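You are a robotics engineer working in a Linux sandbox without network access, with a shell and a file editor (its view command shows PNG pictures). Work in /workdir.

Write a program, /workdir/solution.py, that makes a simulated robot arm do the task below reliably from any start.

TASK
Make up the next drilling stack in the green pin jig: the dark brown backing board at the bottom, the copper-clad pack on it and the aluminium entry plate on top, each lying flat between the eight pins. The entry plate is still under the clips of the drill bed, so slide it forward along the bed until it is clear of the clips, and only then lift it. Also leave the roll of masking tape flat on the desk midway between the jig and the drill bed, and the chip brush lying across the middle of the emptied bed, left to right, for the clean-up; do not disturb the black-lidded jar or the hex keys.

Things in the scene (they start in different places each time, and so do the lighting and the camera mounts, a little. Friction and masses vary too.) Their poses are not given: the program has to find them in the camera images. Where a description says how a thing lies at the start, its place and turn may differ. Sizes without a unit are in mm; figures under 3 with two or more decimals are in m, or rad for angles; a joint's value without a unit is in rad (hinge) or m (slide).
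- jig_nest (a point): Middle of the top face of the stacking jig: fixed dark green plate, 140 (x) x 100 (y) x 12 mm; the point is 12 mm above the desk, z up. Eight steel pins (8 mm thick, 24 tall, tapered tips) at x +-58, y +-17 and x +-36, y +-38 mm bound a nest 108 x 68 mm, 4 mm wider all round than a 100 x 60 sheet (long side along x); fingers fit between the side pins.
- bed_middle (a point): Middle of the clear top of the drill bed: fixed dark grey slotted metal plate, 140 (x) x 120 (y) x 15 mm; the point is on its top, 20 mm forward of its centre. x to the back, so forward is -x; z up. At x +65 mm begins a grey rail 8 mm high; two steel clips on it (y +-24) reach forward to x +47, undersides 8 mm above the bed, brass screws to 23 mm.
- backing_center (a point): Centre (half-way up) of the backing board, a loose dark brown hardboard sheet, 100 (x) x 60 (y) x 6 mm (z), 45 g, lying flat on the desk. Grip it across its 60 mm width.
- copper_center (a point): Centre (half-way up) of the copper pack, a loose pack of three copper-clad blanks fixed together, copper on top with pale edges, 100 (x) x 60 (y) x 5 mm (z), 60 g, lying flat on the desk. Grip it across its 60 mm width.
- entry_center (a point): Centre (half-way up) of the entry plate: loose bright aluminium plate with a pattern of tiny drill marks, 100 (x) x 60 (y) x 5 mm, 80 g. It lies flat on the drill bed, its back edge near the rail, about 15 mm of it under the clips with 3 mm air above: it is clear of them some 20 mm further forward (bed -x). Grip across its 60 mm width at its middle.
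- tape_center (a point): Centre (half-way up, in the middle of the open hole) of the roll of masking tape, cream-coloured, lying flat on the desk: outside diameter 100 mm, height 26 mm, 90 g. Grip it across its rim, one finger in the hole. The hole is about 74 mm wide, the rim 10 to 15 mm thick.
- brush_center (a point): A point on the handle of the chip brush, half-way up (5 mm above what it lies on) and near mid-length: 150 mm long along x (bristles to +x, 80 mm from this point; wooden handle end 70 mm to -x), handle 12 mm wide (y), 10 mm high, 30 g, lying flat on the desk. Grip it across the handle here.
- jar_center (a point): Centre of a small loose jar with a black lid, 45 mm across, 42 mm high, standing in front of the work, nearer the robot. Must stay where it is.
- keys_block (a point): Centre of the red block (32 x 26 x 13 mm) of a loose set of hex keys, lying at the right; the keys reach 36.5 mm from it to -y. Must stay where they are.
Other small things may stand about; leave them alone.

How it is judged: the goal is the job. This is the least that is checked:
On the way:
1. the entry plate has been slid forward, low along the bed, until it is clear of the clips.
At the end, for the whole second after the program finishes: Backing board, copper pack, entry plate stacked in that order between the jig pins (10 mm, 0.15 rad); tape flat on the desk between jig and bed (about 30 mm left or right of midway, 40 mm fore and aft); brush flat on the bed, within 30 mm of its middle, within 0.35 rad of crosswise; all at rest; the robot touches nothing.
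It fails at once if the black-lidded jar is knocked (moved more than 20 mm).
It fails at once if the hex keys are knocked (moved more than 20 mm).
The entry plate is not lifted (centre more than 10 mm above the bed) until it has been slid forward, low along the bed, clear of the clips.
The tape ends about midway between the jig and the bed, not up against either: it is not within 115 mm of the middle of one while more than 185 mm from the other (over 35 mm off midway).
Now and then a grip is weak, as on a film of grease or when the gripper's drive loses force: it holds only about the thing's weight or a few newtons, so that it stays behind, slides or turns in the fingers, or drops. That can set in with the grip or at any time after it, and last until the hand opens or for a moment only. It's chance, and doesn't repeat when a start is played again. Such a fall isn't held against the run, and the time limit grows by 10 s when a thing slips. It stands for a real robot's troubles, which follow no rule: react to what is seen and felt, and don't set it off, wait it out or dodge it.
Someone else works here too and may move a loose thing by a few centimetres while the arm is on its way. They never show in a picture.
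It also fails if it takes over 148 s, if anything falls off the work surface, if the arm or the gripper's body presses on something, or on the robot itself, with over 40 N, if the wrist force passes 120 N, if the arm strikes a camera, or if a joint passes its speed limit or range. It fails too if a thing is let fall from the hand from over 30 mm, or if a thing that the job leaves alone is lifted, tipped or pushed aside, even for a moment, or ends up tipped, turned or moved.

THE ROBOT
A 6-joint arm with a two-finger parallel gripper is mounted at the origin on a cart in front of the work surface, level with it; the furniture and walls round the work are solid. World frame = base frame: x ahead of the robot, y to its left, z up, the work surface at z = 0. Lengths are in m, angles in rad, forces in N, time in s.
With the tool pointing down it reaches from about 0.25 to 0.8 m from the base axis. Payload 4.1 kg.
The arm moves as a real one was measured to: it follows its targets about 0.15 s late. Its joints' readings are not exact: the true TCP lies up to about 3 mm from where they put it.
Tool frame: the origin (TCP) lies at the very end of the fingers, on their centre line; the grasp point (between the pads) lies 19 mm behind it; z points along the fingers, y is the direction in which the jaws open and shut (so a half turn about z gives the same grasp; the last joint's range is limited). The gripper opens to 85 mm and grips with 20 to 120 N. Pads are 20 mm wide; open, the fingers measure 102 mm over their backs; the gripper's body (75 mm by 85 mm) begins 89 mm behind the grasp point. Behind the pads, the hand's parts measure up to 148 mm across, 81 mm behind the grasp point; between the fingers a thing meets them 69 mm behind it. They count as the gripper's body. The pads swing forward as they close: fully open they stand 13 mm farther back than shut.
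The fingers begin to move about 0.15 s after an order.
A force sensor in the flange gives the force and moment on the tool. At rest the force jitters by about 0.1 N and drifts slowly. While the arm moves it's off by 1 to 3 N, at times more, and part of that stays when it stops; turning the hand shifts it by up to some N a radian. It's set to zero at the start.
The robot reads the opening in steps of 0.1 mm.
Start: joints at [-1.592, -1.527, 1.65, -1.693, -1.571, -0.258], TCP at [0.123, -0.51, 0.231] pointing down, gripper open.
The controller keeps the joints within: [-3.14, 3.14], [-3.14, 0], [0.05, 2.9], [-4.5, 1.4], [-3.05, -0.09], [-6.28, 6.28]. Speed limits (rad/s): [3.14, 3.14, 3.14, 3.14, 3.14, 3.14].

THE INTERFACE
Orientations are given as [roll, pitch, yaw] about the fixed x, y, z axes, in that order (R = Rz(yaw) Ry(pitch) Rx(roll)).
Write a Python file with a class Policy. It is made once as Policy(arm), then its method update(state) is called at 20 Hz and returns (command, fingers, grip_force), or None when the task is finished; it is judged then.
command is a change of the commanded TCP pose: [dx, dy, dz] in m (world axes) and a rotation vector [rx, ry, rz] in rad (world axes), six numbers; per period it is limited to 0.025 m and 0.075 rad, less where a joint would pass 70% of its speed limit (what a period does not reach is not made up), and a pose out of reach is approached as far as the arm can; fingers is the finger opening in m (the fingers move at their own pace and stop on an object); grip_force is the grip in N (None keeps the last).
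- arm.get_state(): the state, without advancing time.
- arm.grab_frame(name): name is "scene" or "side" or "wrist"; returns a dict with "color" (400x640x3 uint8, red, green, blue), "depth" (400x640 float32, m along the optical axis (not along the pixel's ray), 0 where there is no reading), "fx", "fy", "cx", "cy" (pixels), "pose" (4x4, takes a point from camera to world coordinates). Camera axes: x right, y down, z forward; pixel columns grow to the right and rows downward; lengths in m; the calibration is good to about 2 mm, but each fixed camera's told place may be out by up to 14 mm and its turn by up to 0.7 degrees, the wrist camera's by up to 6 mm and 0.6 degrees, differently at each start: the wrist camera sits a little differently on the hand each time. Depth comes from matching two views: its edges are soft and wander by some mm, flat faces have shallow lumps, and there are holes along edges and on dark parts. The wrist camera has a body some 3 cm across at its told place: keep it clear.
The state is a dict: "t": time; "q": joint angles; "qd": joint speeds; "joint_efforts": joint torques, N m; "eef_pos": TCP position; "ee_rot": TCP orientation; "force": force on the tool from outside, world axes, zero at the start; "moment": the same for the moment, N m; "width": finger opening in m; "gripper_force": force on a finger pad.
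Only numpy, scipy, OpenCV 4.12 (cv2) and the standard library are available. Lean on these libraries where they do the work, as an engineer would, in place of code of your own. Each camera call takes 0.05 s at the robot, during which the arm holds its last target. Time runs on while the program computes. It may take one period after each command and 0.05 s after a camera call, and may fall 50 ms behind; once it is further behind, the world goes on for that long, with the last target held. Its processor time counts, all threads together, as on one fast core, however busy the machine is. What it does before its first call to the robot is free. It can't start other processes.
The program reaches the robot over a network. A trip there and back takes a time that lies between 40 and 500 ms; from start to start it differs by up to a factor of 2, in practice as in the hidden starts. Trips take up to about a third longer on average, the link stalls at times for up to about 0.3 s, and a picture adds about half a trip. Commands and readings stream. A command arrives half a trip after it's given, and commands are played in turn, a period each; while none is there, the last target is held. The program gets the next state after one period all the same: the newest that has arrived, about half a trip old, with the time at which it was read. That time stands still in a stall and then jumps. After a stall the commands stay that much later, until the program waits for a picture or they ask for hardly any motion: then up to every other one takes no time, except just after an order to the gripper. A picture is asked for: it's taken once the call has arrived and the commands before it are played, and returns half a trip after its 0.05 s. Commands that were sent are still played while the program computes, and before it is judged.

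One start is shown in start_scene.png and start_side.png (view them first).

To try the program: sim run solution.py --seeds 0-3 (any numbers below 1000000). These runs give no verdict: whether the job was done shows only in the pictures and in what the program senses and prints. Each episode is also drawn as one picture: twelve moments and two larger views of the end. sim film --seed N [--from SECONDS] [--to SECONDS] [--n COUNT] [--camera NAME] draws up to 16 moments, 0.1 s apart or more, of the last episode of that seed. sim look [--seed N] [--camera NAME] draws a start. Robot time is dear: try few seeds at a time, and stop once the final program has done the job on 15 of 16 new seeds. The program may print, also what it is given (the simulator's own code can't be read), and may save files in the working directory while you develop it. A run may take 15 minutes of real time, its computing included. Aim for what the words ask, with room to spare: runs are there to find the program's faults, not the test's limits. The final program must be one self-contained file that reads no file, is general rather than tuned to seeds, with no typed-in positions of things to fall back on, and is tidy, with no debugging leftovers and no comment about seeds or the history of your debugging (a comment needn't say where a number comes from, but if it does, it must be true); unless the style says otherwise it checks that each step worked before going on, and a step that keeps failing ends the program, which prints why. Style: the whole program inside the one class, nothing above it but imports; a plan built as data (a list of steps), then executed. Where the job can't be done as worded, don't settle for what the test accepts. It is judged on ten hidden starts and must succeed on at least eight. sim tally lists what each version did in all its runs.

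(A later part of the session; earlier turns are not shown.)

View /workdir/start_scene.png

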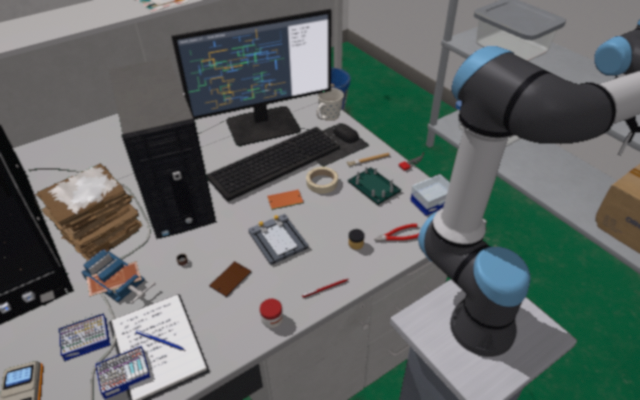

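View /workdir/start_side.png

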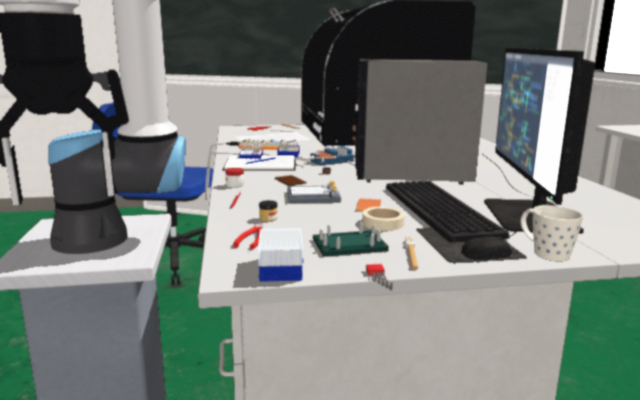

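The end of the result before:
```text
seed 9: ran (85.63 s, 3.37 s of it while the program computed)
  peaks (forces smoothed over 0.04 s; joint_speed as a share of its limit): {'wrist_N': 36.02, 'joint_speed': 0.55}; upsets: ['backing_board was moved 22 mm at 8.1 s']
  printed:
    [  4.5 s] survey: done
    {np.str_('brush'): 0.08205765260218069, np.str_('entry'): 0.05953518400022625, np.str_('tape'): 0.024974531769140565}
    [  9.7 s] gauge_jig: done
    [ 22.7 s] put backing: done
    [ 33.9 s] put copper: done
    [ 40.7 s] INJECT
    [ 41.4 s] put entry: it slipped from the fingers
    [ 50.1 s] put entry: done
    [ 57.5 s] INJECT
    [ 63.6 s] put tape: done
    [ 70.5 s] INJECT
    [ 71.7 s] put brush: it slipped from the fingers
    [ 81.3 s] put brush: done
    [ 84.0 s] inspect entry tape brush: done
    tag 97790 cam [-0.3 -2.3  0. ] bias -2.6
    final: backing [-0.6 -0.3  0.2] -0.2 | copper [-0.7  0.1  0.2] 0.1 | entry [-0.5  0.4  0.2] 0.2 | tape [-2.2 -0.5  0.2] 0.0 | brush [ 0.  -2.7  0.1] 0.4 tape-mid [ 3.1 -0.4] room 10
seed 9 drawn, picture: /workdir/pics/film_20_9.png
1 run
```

```bash
cd /workdir; cat > inj2.py <<'E'


Dev = Policy
class Policy(Dev):
    def __init__(s, arm):
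        super().__init__(arm); s.open_n=0; s.once=set(); s.sliding=False; s.lowering=False
    def deliver(s, thing):
        n=thing.name
        if n in ('copper','brush') and n not in s.once:
            s.once.add(n); f=s.known['jig' if n=='copper' else 'bed']; side=np.sign(s.midway()[1]-f.pos[1])
            if n=='copper': xy=f.pos[:2]+side*0.084*s.heading(f.yaw+np.pi/2)+0.03*s.heading(f.yaw); yaw=f.yaw
            else: xy=f.pos[:2]+0.082*s.heading(f.yaw); yaw=f.yaw+np.pi/2
            spot=np.array([*xy,s.KINDS[n]['height']]); s.say('STAGED')
            t,v=yield from s.carry(spot,yaw); yield from s.set_down(t,v,spot,yaw); return
        yield from super().deliver(thing)
    def slide_clear(s,p):
        if 'slide' not in s.once: s.once.add('slide'); s.open_n=22; s.w=0.0605; s.say('WEAK SLIDE')
        yield from super().slide_clear(p)
    def set_down(s,*a):
        if s.held.name=='tape' and 'tape' not in s.once: s.once.add('tape'); s.lowering=True
        yield from super().set_down(*a)
    def update(s, st):
        r=super().update(st)
        if r is None: return r
        if s.lowering and s.pos[2]<0.05: s.lowering=False; s.open_n=3; s.w=0.024; s.say('DROP')
        if s.open_n: s.open_n-=1; return r[0],s.w,r[2]
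        return r
E
cat solution.py devtail.py inj2.py > devi.py; sim run devi.py --seeds 12-13
```

```text
seed 12: ran (91.52 s, 3.9 s of it while the program computed)
  peaks (forces smoothed over 0.04 s; joint_speed as a share of its limit): {'wrist_N': 77.69, 'joint_speed': 0.48}
  printed:
    [  4.8 s] survey: done
    [  9.8 s] gauge_jig: done
    [ 20.3 s] put backing: done
    [ 25.7 s] STAGED
    [ 25.9 s] put copper: it slipped from the fingers
    [ 35.4 s] put copper: done
    [ 39.2 s] WEAK SLIDE
    [ 40.6 s] put entry: the plate did not slide clear of the clips
    [ 52.4 s] put entry: done
    [ 61.7 s] DROP
    [ 62.2 s] put tape: it slipped from the fingers
    [ 64.3 s] put tape: done
    [ 69.6 s] STAGED
    [ 74.4 s] put brush: it does not lie where it should yet
    [ 79.0 s] put brush: there was no room for the fingers, so it was drawn aside
    [ 87.5 s] put brush: done
    [ 89.8 s] inspect entry tape brush: done
    tag 98822 cam [-1.6  0.8  0. ] bias -3.8
    final: backing [-0.5 -0.1  0.3] 0.2 | copper [-0.3  0.1  0.3] 0.0 | entry [-0.5  0.9  0.3] 0.0 | tape [-0.5 -1.7  0.3] 0.0 | brush [-0.8 -1.4  0.1] 0.1 tape-mid [-0.4 -1.1] room 15
seed 13: ran (97.95 s, 4.17 s of it while the program computed)
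  peaks (forces smoothed over 0.04 s; joint_speed as a share of its limit): {'wrist_N': 77.78, 'joint_speed': 0.49}; upsets: ['backing_board was moved 32 mm at 5.6 s']
  printed:
    [  4.4 s] survey: done
    [  9.1 s] gauge_jig: done
    [ 20.4 s] put backing: done
    [ 26.0 s] STAGED
    [ 31.1 s] put copper: it does not lie where it should yet
    [ 35.4 s] put copper: there was no room for the fingers, so it was drawn aside
    [ 42.9 s] put copper: done
    [ 46.5 s] WEAK SLIDE
    [ 47.8 s] put entry: the plate did not slide clear of the clips
    [ 59.1 s] put entry: done
    [ 66.5 s] DROP
    [ 67.0 s] put tape: it slipped from the fingers
    [ 69.0 s] put tape: done
    [ 74.9 s] STAGED
    [ 79.9 s] put brush: it does not lie where it should yet
    [ 84.2 s] put brush: there was no room for the fingers, so it was drawn aside
    [ 93.4 s] put brush: done
    [ 96.3 s] inspect entry tape brush: done
    tag 22885 cam [ 0.1 -2.8  0. ] bias -2.9
    final: backing [-0.5  0.1  0.2] 0.2 | copper [-1.9  0.8  0.3] 0.0 | entry [-0.1  0.3  0.3] -0.0 | tape [-0.3 -5.   0.3] 0.0 | brush [-0.7 -2.   0.1] 0.1 tape-mid [ 0.4 -5.5] room 28
seed 12 drawn, picture: /workdir/pics/film_22_12.png
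seed 13 drawn, picture: /workdir/pics/film_22_13.png
2 run
```

```bash
cd /workdir; cat solution.py; awk 'length>120' solution.py
```

```text
from types import SimpleNamespace

import cv2
import numpy as np
from scipy import ndimage, optimize
from scipy.spatial.transform import Rotation


class Policy:
    """Makes up the drilling stack, then lays out the tape and the brush.

    Everything is found with the wrist camera, as a flat top face of known outline.
    Motions are generators that yield one command per period; PLAN lists the steps.
    A thing's `pos` is on its top face, with z measured up from the desk.
    """

    PLAN = [
        ("survey",),
        ("gauge_jig",),
        ("put", "backing"),
        ("put", "copper"),
        ("put", "entry"),
        ("put", "tape"),
        ("put", "brush"),
        ("inspect", "entry", "tape", "brush"),
    ]
    TRIES = 6

    # face: size of the top face (the brush's handle; the tape's outer diameter).
    # hue (degrees), sat: colour range. shine: brightness against the desk's.
    # turn: largest yaw worth trying, where less than a quarter turn.
    # span: width between the pads. bite: depth of the fingertips below the top face.
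    SHEET = dict(face=(0.100, 0.060), radius=0.058, span=0.060, opening=0.073)
    KINDS = {
        "jig": dict(face=(0.140, 0.100), height=0.012, hue=(125, 195), sat=(0.25, 1.0)),
        "bed": dict(face=(0.140, 0.120), height=0.015, hue=(0, 360), sat=(0.0, 1.0), turn=0.7),
        "backing": dict(SHEET, height=0.006, bite=0.0054, hue=(5, 40), sat=(0.26, 1.0), shine=0.55),
        "copper": dict(SHEET, height=0.005, bite=0.0044, hue=(5, 58), sat=(0.26, 1.0), shine=1.3),
        "entry": dict(SHEET, height=0.005, bite=0.0044, hue=(0, 360), sat=(0.0, 0.25), shine=1.1),
        "tape": dict(face=(0.100, 0.100), radius=0.050, span=0.013, opening=0.036,
                     height=0.026, bite=0.018, hue=(0, 360), sat=(0.0, 0.5), shine=1.3, turn=0.0),
        "brush": dict(face=(0.106, 0.012), radius=0.080, span=0.012, opening=0.036,
                      height=0.010, bite=0.0085, hue=(24, 58), sat=(0.3, 1.0)),
    }
    STACK = ("backing", "copper", "entry")
    TAPE_RIM_RADIUS = 0.0435
    BRUSH_HANDLE_END = 0.070       # behind the brush's grip point
    BRUSH_LENGTH = 0.150
    BED_MIDDLE = -0.020            # along the bed, from its centre
    CLIP_TIPS = BED_MIDDLE + 0.047

    PERIOD = 0.05
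    OPEN = 0.085
    GRIP = 45.0
    PAD_HALF_WIDTH = 0.010
    FINGER_THICKNESS = 0.0085
    FLEX = 0.004                   # under GRIP, the opening reads this much less than the thing
    HOVER = 0.065                  # TCP height for close looks and for carrying
    CONTACT = 8.0                  # N
    REACH = 0.80
    # Two views cover the desk; the others see what the fingers hide in those.
    SURVEY_XY = [(0.49, -0.08), (0.49, 0.32), (0.43, 0.44), (0.42, 0.14), (0.44, -0.14)]
    SURVEY_Z, SURVEY_PITCH = 0.27, -0.16
    MAP_CORNER, MAP_SHAPE, MAP_CELL = (0.24, -0.36), (280, 510), 0.002

    class Fault(Exception):
        """A step did not work out; it may be tried again."""

    def __init__(self, arm):
        self.arm = arm
        self.state = None
        self.pos = self.rot = None             # commanded TCP pose
        self.fingers = self.OPEN
        self.held = None
        self.known = {}
        self.tape_goal = None
        self.camera_shift = None               # true less told camera place, tool axes
        self.height_bias = 0.0                 # felt less seen height
        self.rest_force = np.zeros(3)
        self.random = np.random.default_rng(0)
        cells = np.moveaxis(np.indices(self.MAP_SHAPE), 0, -1)
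        self.map_xy = cells * self.MAP_CELL + self.MAP_CORNER
        self.bare = np.zeros(self.MAP_SHAPE, bool)     # where the desk was last seen bare
        self.routine = self.execute()

    def update(self, state):
        self.state = state
        if self.pos is None:
            self.pos = np.array(state["eef_pos"], float)
            self.rot = Rotation.from_euler("xyz", state["ee_rot"])
        command = next(self.routine, None)
        return None if command is None else (command, self.fingers, self.GRIP)

    def say(self, text):
        print(f"[{self.state['t']:5.1f} s] {text}")

    def execute(self):
        for step in self.PLAN:
            action, *names = step
            for _ in range(self.TRIES):
                try:
                    yield from getattr(self, action)(*names)
                    self.say(f"{' '.join(step)}: done")
                    break
                except self.Fault as fault:
                    self.say(f"{' '.join(step)}: {fault}")
                    yield from self.withdraw()
            else:
                self.say(f"giving up: '{' '.join(step)}' failed {self.TRIES} times")
                return

    # ------------------------------------------------------------------ steps

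    def survey(self):
        """Find everything from high above the work."""
        yield from self.scan(list(self.KINDS))

    def gauge_jig(self):
        """Measure the jig closely, and touch its floor to tie seen heights to the arm's."""
        self.fingers = self.OPEN
        jig = self.known["jig"]
        yield from self.move([*jig.pos[:2], self.HOVER + 0.015], jig.yaw)
        view = yield from self.look()
        jig = self.find(view, "jig", jig.pos)
        if jig is None:
            raise self.Fault("the jig is not to be seen")
        self.known["jig"] = jig
        self.fingers = 0.060
        self.height_bias = 0.0
        seen = self.tcp_height(view, jig.pos[2], self.fingers)
        yield from self.move([*jig.pos[:2], seen + 0.008], jig.yaw)
        if not (yield from self.press(seen - 0.008, lead=0.0022)):
            raise self.Fault("the jig's floor was not felt")
        self.height_bias = self.state["eef_pos"][2] - seen
        yield from self.withdraw()

    def put(self, name):
        """Bring one thing to its goal, from wherever and however it lies."""
        thing, view = yield from self.approach(name)
        if self.in_place(thing):
            return
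        yield from self.grasp(thing, view)
        if name == "entry" and self.under_clips(thing):
            yield from self.slide_clear(thing)
        yield from self.move([*self.pos[:2], self.HOVER], speed=0.2)
        yield from self.deliver(thing)
        view = yield from self.look()
        placed = self.find(view, name, self.known[name].pos)
        if placed is not None:
            self.known[name] = placed
        if placed is None or not self.in_place(placed):
            raise self.Fault("it does not lie where it should yet")

    def inspect(self, *names):
        """Look over the finished work and put right what has been moved since."""
        self.fingers = self.OPEN
        yield from self.move([*self.midway(), 0.18], 0.0)
        view = yield from self.look()
        for name in names:
            thing = self.find(view, name, self.known[name].pos)
            if thing is None or not self.in_place(thing):
                self.known[name] = thing or self.known[name]
                yield from self.put(name)

    # --------------------------------------------------------------- handling

    def scan(self, names):
        """Locate the named things from the survey poses, keeping the best sighting of each."""
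        self.fingers = self.OPEN
        best = {}
        for index, xy in enumerate(self.SURVEY_XY):
            if index >= 2 and len(best) == len(names):
                break
            yield from self.move([*xy, self.SURVEY_Z], 0.0, self.SURVEY_PITCH, speed=0.5)
            view = yield from self.look()
            for name in names:
                thing = self.find(view, name)
                if thing and (name not in best or thing.score > best[name].score):
                    best[name] = thing
        self.known.update(best)
        missing = [name for name in names if name not in best]
        if missing:
            raise self.Fault(f"not found: {', '.join(missing)}")

    def approach(self, name):
        """Hover over the thing until a fresh look agrees with where it was thought to be."""
        for _ in range(4):
            thing = self.known[name]
            grip = self.choose_grip(thing)
            self.fingers = max(grip.opening, 0.060)
            yield from self.move([*grip.xy, max(self.HOVER, thing.pos[2] + 0.035)], grip.yaw)
            view = yield from self.look()
            seen = self.find(view, name, thing.pos)
            if seen is None:
                yield from self.search(name)
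                continue
            self.known[name] = seen
            if name == "entry":
                self.known["bed"] = self.find(view, "bed", self.known["bed"].pos) or self.known["bed"]
            turned = name != "tape" and abs(self.half_turn(seen.yaw - thing.yaw)) > 0.2
            if np.linalg.norm((seen.pos - thing.pos)[:2]) < 0.014 and not turned:
                return seen, view
        raise self.Fault("it is never where it was last seen")

    def search(self, name):
        """Look for a missing thing from higher up, then over the whole desk."""
        self.fingers = self.OPEN
        yield from self.move([*self.pos[:2], 0.17])
        view = yield from self.look()
        thing = self.find(view, name, self.known[name].pos)
        if thing is None:
            yield from self.scan([name])
        else:
            self.known[name] = thing

    def grasp(self, thing, view):
        grip = self.choose_grip(thing)
        if grip.bite < 0.002:
            yield from self.drag_out(thing, view, grip.yaw)
            raise self.Fault("there was no room for the fingers, so it was drawn aside")
        self.fingers = grip.opening
        z = self.tcp_height(view, grip.tips, grip.span - self.FLEX)
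        above = max(self.tcp_height(view, grip.top + 0.002, grip.opening), z + 0.002)
        yield from self.move([*grip.xy, (self.pos[2] + above) / 2], grip.yaw)
        yield from self.move([*grip.xy, above], speed=0.2)
        yield from self.wait_for(lambda: abs(self.state["width"] - grip.opening) < 0.002)
        if (yield from self.press(z)):
            raise self.Fault("a finger came down on something")
        self.fingers = max(grip.span - 0.012, 0.0)
        yield from self.wait_for(lambda: self.state["gripper_force"] > 0.6 * self.GRIP or self.shut())
        yield from self.wait(2)
        if self.shut() or self.state["width"] > grip.span + 0.005:
            raise self.Fault(f"the grip missed (opening {self.state['width'] * 1000:.0f} mm)")
        if self.state["gripper_force"] < 0.5 * self.GRIP:
            raise self.Fault("the grip is too weak")
        self.held = SimpleNamespace(name=thing.name, pose=self.in_hand(thing))
        if abs(thing.pos[2] - self.KINDS[thing.name]["height"]) < 0.002:
            self.bare |= self.outside(thing, self.map_xy, whole=True) < 0.005

    def drag_out(self, thing, view, yaw):
        """Press the fingertips on a hemmed-in thing and draw it toward the open."""
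        kind = self.KINDS[thing.name]
        walls = thing.around[thing.around[:, 2] > thing.pos[2] - kind["height"] + 0.002, :2]

        def room(shift):
            return sum(self.outside(thing, walls - part * shift, whole=True).min(initial=0.03) for part in (0.5, 1))

        shift = max((0.025 * self.heading(angle) for angle in np.arange(16) * np.pi / 8), key=room)
        self.fingers = max(kind["span"] - 0.030, 0.0)
        z = self.tcp_height(view, thing.pos[2], self.fingers)
        yield from self.move([*thing.pos[:2], z + 0.010 + 0.025 * np.sin(thing.tilt)], yaw, speed=0.15)
        if (yield from self.press(z - 0.003, lead=0.002)):
            yield from self.move(self.pos - (0, 0, 0.0005))
            yield from self.move(self.pos + [*shift, 0], speed=0.04, guard=50.0)
            thing.pos = thing.pos + [*shift, 0]

    def slide_clear(self, plate):
        """Draw the gripped entry plate forward along the bed, and see that it came along."""
        bed = self.known["bed"]
        forward = -self.heading(bed.yaw)
        travel = self.clip_overlap(plate) + 0.013
        yield from self.move(self.pos + [*(travel * forward), 0.0004], speed=0.05, guard=25.0)
        view = yield from self.look()
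        plate = self.find(view, "entry", self.pos)
        if plate is None or self.under_clips(plate):
            raise self.Fault("the plate did not slide clear of the clips")
        self.known["entry"] = plate
        self.held.pose = self.in_hand(plate)

    def deliver(self, thing):
        """Carry the held thing to its goal; a sheet held askew is laid on the desk instead."""
        name = thing.name
        if name not in self.STACK or thing.tilt < 0.15:
            goal, yaw = self.goal(name)
            thing, view = yield from self.carry(goal, yaw)
            if name not in self.STACK or (thing and thing.tilt < 0.15):
                yield from self.set_down(thing, view, goal, yaw)
                return
        self.say(f"{name} is askew in the hand: laying it down for a new grip")
        spot = np.array([*self.free_spot(self.KINDS[name]["radius"]), self.KINDS[name]["height"]])
        yaw = self.yaw() + self.held.pose[2]
        thing, view = yield from self.carry(spot, yaw)
        yield from self.set_down(thing, view, spot, yaw)

    def carry(self, goal, yaw):
        """Hold the thing over the goal and see how it sits in the hand."""
        name = self.held.name
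        xy, hand_yaw = self.hand_pose(goal, yaw)
        bend = self.route(xy, self.KINDS[name]["radius"])
        yield from self.move([*xy, self.HOVER], hand_yaw, speed=0.3, bend=bend)
        view = yield from self.look()
        thing = self.find(view, name, [*goal[:2], self.HOVER], held=True)
        if thing is not None:
            self.held.pose = self.in_hand(thing)
        return thing, view

    def set_down(self, thing, view, goal, yaw):
        """Lower the held thing until its top face is at the goal or it touches; let go."""
        name = self.held.name
        kind = self.KINDS[name]
        xy, hand_yaw = self.hand_pose(goal, yaw)
        z = self.tcp_height(view, goal[2] - kind["height"] + 0.0004, self.state["width"])
        # The last stretch is felt: were the thing to drop now, the fingers would land on it.
        overhang = 0.035
        if thing is not None:
            z = max(z, self.pos[2] - (thing.pos[2] - goal[2]))
            overhang = kind["radius"] * np.sin(thing.tilt) + kind["bite"] + 0.003
        yield from self.move([*xy, self.pos[2] - 0.008], hand_yaw)
        yield from self.move([*xy, min(z + overhang, self.pos[2])], speed=0.12, guard=20.0)
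        yield from self.press(z)
        self.left_at(goal[:2], goal[2])
        yield from self.let_go()
        yield from self.withdraw()

    def left_at(self, xy, top=None):
        """Note where the thing that was held should be looked for."""
        thing = self.known[self.held.name]
        thing.pos = np.array([*xy, top or self.KINDS[thing.name]["height"]])
        thing.yaw, thing.around = self.yaw() + self.held.pose[2], np.zeros((0, 3))
< truncated lines 320-529 >
...)) > np.pi:
                turn *= 1 - 2 * np.pi / np.linalg.norm(turn)
        length = np.linalg.norm(line) + np.linalg.norm(bend)
        duration = max(np.pi / 2 * length / speed, np.pi / 2 * np.linalg.norm(turn) / 1.25,
                       np.pi * np.sqrt(length / 3.0), 2 * self.PERIOD)
        progress = (1 - np.cos(np.linspace(0, np.pi, int(np.ceil(duration / self.PERIOD)) + 1))) / 2
        for s, step in zip(progress[1:], np.diff(progress)):
            if guard is not None and np.linalg.norm(self.push()) > guard:
                yield from self.command(np.clip(self.state["eef_pos"] - self.pos, -0.02, 0.02))
                raise self.Fault("the hand met something on its way")
            point = start + s * line + 4 * s * (1 - s) * np.array([*bend, 0.0])
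            yield from self.command(point - self.pos, step * turn)

    def press(self, z, lead=0.003):
        """Feel down to height z; True if something was met first.

        The command never runs more than `lead` ahead of the reading, which bounds
        the force however late the readings come.
        """
        for _ in range(300):
            reading = self.state["eef_pos"][2]
            if self.push()[2] > self.CONTACT and reading - self.pos[2] < 2 * lead:
                yield from self.command((0.0, 0.0, reading - self.pos[2]))
                return True
            if reading < z + 0.0006 and self.pos[2] < z + 1e-6:
                return False
            step = np.clip(min(self.pos[2] - z, lead - (reading - self.pos[2])), 0, 0.001)
            yield from self.command((0.0, 0.0, -step))
        return True

    # ----------------------------------------------------------------- vision

    def look(self):
        """Let the arm settle and take a wrist picture."""
        for _ in range(4):
            yield from self.wait(5)
            frame = self.arm.grab_frame("wrist")
            self.state = self.arm.get_state()
            if np.abs(self.state["qd"]).max() < 0.02:
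                break
        # The controller drops what a speed limit cuts off; if it did, go on from where the arm is.
        rot = Rotation.from_euler("xyz", self.state["ee_rot"])
        if np.linalg.norm(self.state["eef_pos"] - self.pos) > 0.002 or (rot * self.rot.inv()).magnitude() > 0.01:
            self.pos, self.rot = np.array(self.state["eef_pos"], float), rot
        self.rest_force = np.array(self.state["force"])
        return self.interpret(frame)

    def interpret(self, frame):
        """Turn a picture into points levelled on the desk, and colours relative to the desk's."""
        nearest = ndimage.distance_transform_edt(frame["depth"] <= 0, return_distances=False, return_indices=True)
        depth = cv2.medianBlur(frame["depth"][tuple(nearest)], 5)
        rows, cols = np.indices(depth.shape, dtype=np.float32)
        rays = np.dstack([(cols - frame["cx"]) / frame["fx"], (rows - frame["cy"]) / frame["fy"], np.ones_like(rows)])
        seen = (rays * depth[..., None]).astype(np.float32)
        turn, eye = frame["pose"][:3, :3], frame["pose"][:3, 3]

        sample = seen[::2, ::2].reshape(-1, 3) @ turn.T + eye
        if self.camera_shift is None:
            self.camera_shift = self.locate_camera(self.rot.inv().apply(sample - self.pos))
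        shift = self.rot.apply(self.camera_shift)
        centre, normal, _ = self.fit_plane(sample[np.abs(sample[:, 2]) < 0.012][::8] + shift)
        level = Rotation.align_vectors([[0, 0, 1]], [normal])[0].as_matrix()
        desk = self.pos[2] - (self.pos - centre) @ normal
        turn, eye = level @ turn, level @ (eye + shift - self.pos) + self.pos - (0, 0, desk)
        points = cv2.transform(seen, np.column_stack([turn, eye]))

        height = cv2.blur(points[..., 2], (3, 3))
        slope = np.hypot(*np.gradient(height)) * frame["fx"] / depth
        on_desk = np.abs(height) < 0.0016
        white = np.percentile(frame["color"][::4, ::4][on_desk[::4, ::4]], 70, axis=0)
        hsv = cv2.cvtColor((frame["color"] / white).astype(np.float32), cv2.COLOR_RGB2HSV)
        lens = np.array([[frame["fx"], 0, frame["cx"]], [0, frame["fy"], frame["cy"]], [0, 0, 1]])
        tips = self.pos[2] - desk
        hand = cv2.dilate((height > tips - 0.004).astype(np.uint8), np.ones((13, 13), np.uint8)) > 0
        view = SimpleNamespace(points=points, hsv=hsv, desk=desk, eye=eye, project=lens @ turn.T, focal=frame["fx"],
                               tops=(slope < 0.8) & (height > 0.003), tips=tips, hand=hand)

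        pixels = self.pixels(view, np.dstack([self.map_xy, np.zeros(self.MAP_SHAPE)]))
        self.bare |= cv2.remap(on_desk.astype(np.uint8), pixels, None, cv2.INTER_NEAREST) > 0
        cells = np.rint((points[view.tops & (height < 0.052)][:, :2] - self.MAP_CORNER) / self.MAP_CELL).astype(int)
        cells = cells[((cells >= 0) & (cells < self.MAP_SHAPE)).all(1)]
        self.bare[cells[:, 0], cells[:, 1]] = False
        return view

    def locate_camera(self, points):
        """The camera's mounting error, from where the open pads appear in the tool frame."""
        x, y, z = points.T
        pads = (np.abs(z + 0.030) < 0.008) & (np.abs(x) < 0.022) & (np.abs(y) < 0.060)
        middle = (np.median(y[pads & (y < 0)]) + np.median(y[pads & (y > 0)])) / 2
        fronts = pads & (np.abs(np.abs(y - middle) - self.OPEN / 2 - self.FINGER_THICKNESS / 2) < 0.002)
        return np.array([self.PAD_HALF_WIDTH - np.median(x[fronts]), -middle, 0.0])

    def fit_plane(self, points):
        """Centre, upward normal and members of the plane that holds most of the points."""
        a, b, c = points[self.random.integers(len(points), size=(3, 60))]
        normals = np.cross(b - a, c - a)
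        sizes = np.linalg.norm(normals, axis=1)
        normals /= sizes[:, None] + 1e-12
        near = np.abs(points @ normals.T - (a * normals).sum(1)) < 0.0008
        members = near[:, (near.sum(0) * (sizes > 1e-8)).argmax()]
        for _ in range(2):
            centre = points[members].mean(0)
            normal = np.linalg.eigh(np.cov(points[members].T))[1][:, 0]
            members = np.abs((points - centre) @ normal) < 0.0012
        return centre, normal * np.sign(normal[2]), members

    def find(self, view, name, near=None, held=False):
        """The best sighting of the named thing, preferring those close to `near`; or None."""
        kind = self.KINDS[name]
        hue, sat, value = cv2.split(view.hsv)
        tint = ((hue >= kind["hue"][0]) & (hue <= kind["hue"][1]) & (sat >= kind["sat"][0])
                & (sat <= kind["sat"][1]) & (value > 0.15 * kind.get("shine", 0)))
        height = view.points[..., 2]
        if held:
            band = np.abs(height - view.tips - 0.012) < 0.035
        elif "bite" in kind:
            band = height < 0.055
        else:
            band = np.abs(height - kind["height"]) < 0.002
        count, labels, stats, _ = cv2.connectedComponentsWithStats((view.tops & tint & band).astype(np.uint8), connectivity=4)
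        sightings = []
        for label in range(1, count):
            if stats[label, cv2.CC_STAT_AREA] < 100:
                continue
            points = view.points[labels == label].astype(float)
            pixel_area = ((view.eye[2] - points[0, 2]) / view.focal) ** 2
            if near is not None and np.linalg.norm(points[:, :2].mean(0) - near[:2]) > 0.22:
                continue
            for _ in range(2):
                if len(points) < 60 or len(points) * pixel_area < 0.08 * np.prod(kind["face"]):
                    break
                centre, normal, _ = self.fit_plane(points[::max(len(points) // 800, 1)])
                if normal[2] > 0.7:
                    sightings.append(self.fit_outline(view, name, tint, centre, normal))
                points = points[np.abs((points - centre) @ normal) > 0.002]
        sightings = [t for t in sightings if t and np.linalg.norm(t.pos[:2]) < self.REACH and not self.is_other(t)]
        if not sightings:
            return None
        best = max(sightings, key=lambda t: t.score - (0 if near is None else 3 * np.linalg.norm(t.pos[:2] - near[:2])))
        points = view.points[::2, ::2][~view.hand[::2, ::2]]
        points = points[(np.abs(points[:, :2] - best.pos[:2]) < 0.095).all(1)]
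        best.around = points[self.outside(best, points[:, :2]) > 0.003]
        return best

    def is_other(self, thing):
        """Whether a sheet sighted is really the top of something else, known to lie just there."""
        return thing.name in self.STACK and any(
            self.outside(other, thing.pos[:2]) < 0 and abs(other.pos[2] - thing.pos[2]) < 0.002
            for other in self.known.values() if other.name != thing.name)

    def fit_outline(self, view, name, tint, centre, normal):
        """Fit the thing's outline in a plane; None if the picture does not bear it out.

        Each mm of the plane counts +1 where the face is seen, -1 where the camera
        sees through to something lower, and 0 where it is hidden.
        """
        kind, half = self.KINDS[name], 130
        axes = Rotation.align_vectors([normal], [[0, 0, 1]])[0].as_matrix()[:, :2]
        grid = np.moveaxis(np.mgrid[-half:half + 1, -half:half + 1], 0, -1) * 0.001
        pixels = self.pixels(view, centre + grid @ axes.T)
        layers = np.dstack([cv2.transform(view.points, np.append(normal, -centre @ normal)[None]), tint, view.hsv[..., 2]])
        above, tinted, value = cv2.split(cv2.remap(layers, pixels, None, cv2.INTER_NEAREST, borderValue=(1, 0, 0)))
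        face, gap = (np.abs(above) < 0.0022) & (tinted > 0), above <= -0.0022
        evidence = cv2.GaussianBlur(face.astype(np.float32) - gap, (0, 0), 1.5)

        def placed(pose):
            return SimpleNamespace(name=name, pos=pose[:2], yaw=pose[2])

        def sample(image, pose, spots):
            c, s = self.heading(pose[2])
            index = (spots @ [[c, s], [-s, c]] + pose[:2]) * 1000 + half
            return ndimage.map_coordinates(image, index.T, order=1, output=float)

        coarse, start, peak = np.ascontiguousarray(evidence[::3, ::3]), None, -np.inf
        stencil = np.moveaxis(np.mgrid[-30:31, -30:31], 0, -1) * 0.003
        widest = kind.get("turn", np.pi / 2)
        for yaw in np.arange(-widest, widest + 1e-6, np.pi / 36):
            shape = self.outside(placed([0, 0, yaw]), stencil) < 0
            match = cv2.matchTemplate(coarse, shape.astype(np.float32), cv2.TM_CCORR) / shape.sum()
            _, top, _, (col, row) = cv2.minMaxLoc(match)
            if top > peak:
                peak, start = top, np.array([(3 * row + 90 - half) * 0.001, (3 * col + 90 - half) * 0.001, yaw])
        if peak < 0.2:
            return None
        spots = grid[1::2, 1::2].reshape(-1, 2)
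        distance = self.outside(placed([0, 0, 0]), spots)
        inside = spots[distance < 0]
        simplex = start + np.vstack([np.zeros(3), np.diag([0.002, 0.002, 0.04])])
        pose = optimize.minimize(lambda p: -sample(evidence, p, inside).mean(), start, method="Nelder-Mead",
                                 options=dict(initial_simplex=simplex, xatol=3e-4, fatol=1e-5, maxfev=120)).x

        support = sample(face, pose, inside) > 0.5
        holes = sample(gap, pose, spots[distance < -0.003]).mean()
        spill = sample(face, pose, spots[(distance > 0.004) & (distance < 0.010)]).mean()
        if support.mean() < (0.5 if name in self.STACK else 0.27) or holes > 0.07 or spill > 0.12:
            return None
        score = support.mean() - spill - holes
        pos, x_axis = centre + axes @ pose[:2], axes @ self.heading(pose[2])
        tilt = np.arccos(min(normal[2], 1.0))
        if name in self.STACK:
            # The sheets share an outline: tell them by brightness and, on the desk, by thickness.
            # Shadow and glare change the brightness a lot, so it only sways the choice.
            score -= abs(np.log(np.percentile(sample(value, pose, inside[support]), 90) / kind["shine"])) / 4
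            if pos[2] < 0.007 and tilt < 0.015:
                misfit = abs(pos[2] - 0.0002 - kind["height"]) / 0.001
                if misfit > 0.75:
                    return None
                score -= misfit / 2
        if name == "brush":
            # The head carries on from one end of the handle; the grip point is toward it.
            middle = np.array([kind["face"][0] / 2 - self.BRUSH_HANDLE_END, 0])
            beyond = np.outer(kind["face"][0] / 2 + np.arange(0.005, 0.030, 0.001), [1, 0])
            solid = (np.abs(above) < 0.005).astype(float) - (above <= -0.005)
            if sample(solid, pose, middle + beyond).sum() < sample(solid, pose, middle - beyond).sum():
                pos, x_axis = pos + 2 * middle[0] * x_axis, -x_axis
            tilt = abs(np.arcsin(x_axis[2]))
        yaw = np.arctan2(x_axis[1], x_axis[0])
        return SimpleNamespace(name=name, pos=pos, yaw=yaw if name == "brush" else self.half_turn(yaw),
                               normal=normal, tilt=tilt, score=score)

    # --------------------------------------------------------------- geometry

    def outside(self, thing, xy, whole=False):
        """Distance of points outside a thing's top face (negative: inside); `whole` adds the brush's head."""
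        local = self.local(thing, xy)
        x, y = local[..., 0], local[..., 1]
        length, width = self.KINDS[thing.name]["face"]
        if thing.name == "tape":
            radius = np.hypot(x, y)
            if whole:
                return radius - length / 2
            return np.abs(radius - self.TAPE_RIM_RADIUS) - (length / 2 - self.TAPE_RIM_RADIUS)
        if thing.name == "brush":
            if whole:
                length, width = self.BRUSH_LENGTH, 2 * width
            x = x + self.BRUSH_HANDLE_END - length / 2
        return np.maximum(np.abs(x) - length / 2, np.abs(y) - width / 2)

    @staticmethod
    def local(frame, xy):
        c, s = np.cos(frame.yaw), np.sin(frame.yaw)
        return (xy - np.asarray(frame.pos[:2])) @ np.array([[c, -s], [s, c]])

    @staticmethod
    def pixels(view, points):
        image = (points - view.eye) @ view.project.T
        return (image[..., :2] / image[..., 2:]).astype(np.float32)

    @staticmethod
    def heading(yaw):
        return np.array([np.cos(yaw), np.sin(yaw)])

    @staticmethod
    def half_turn(angle):
        """The angle, taken to within a quarter turn of zero by half turns."""
        return (angle + np.pi / 2) % np.pi - np.pi / 2

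    @staticmethod
    def swing(width):
        """How far behind the TCP the fingertips stand at this opening: they move on an arc."""
        link, offset = 0.0575, 0.0055
        return np.sqrt(link ** 2 - offset ** 2) - np.sqrt(link ** 2 - (width / 2 - offset) ** 2)
        count, labels, stats, _ = cv2.connectedComponentsWithStats((view.tops & tint & band).astype(np.uint8), connectivity=4)
        layers = np.dstack([cv2.transform(view.points, np.append(normal, -centre @ normal)[None]), tint, view.hsv[..., 2]])
```

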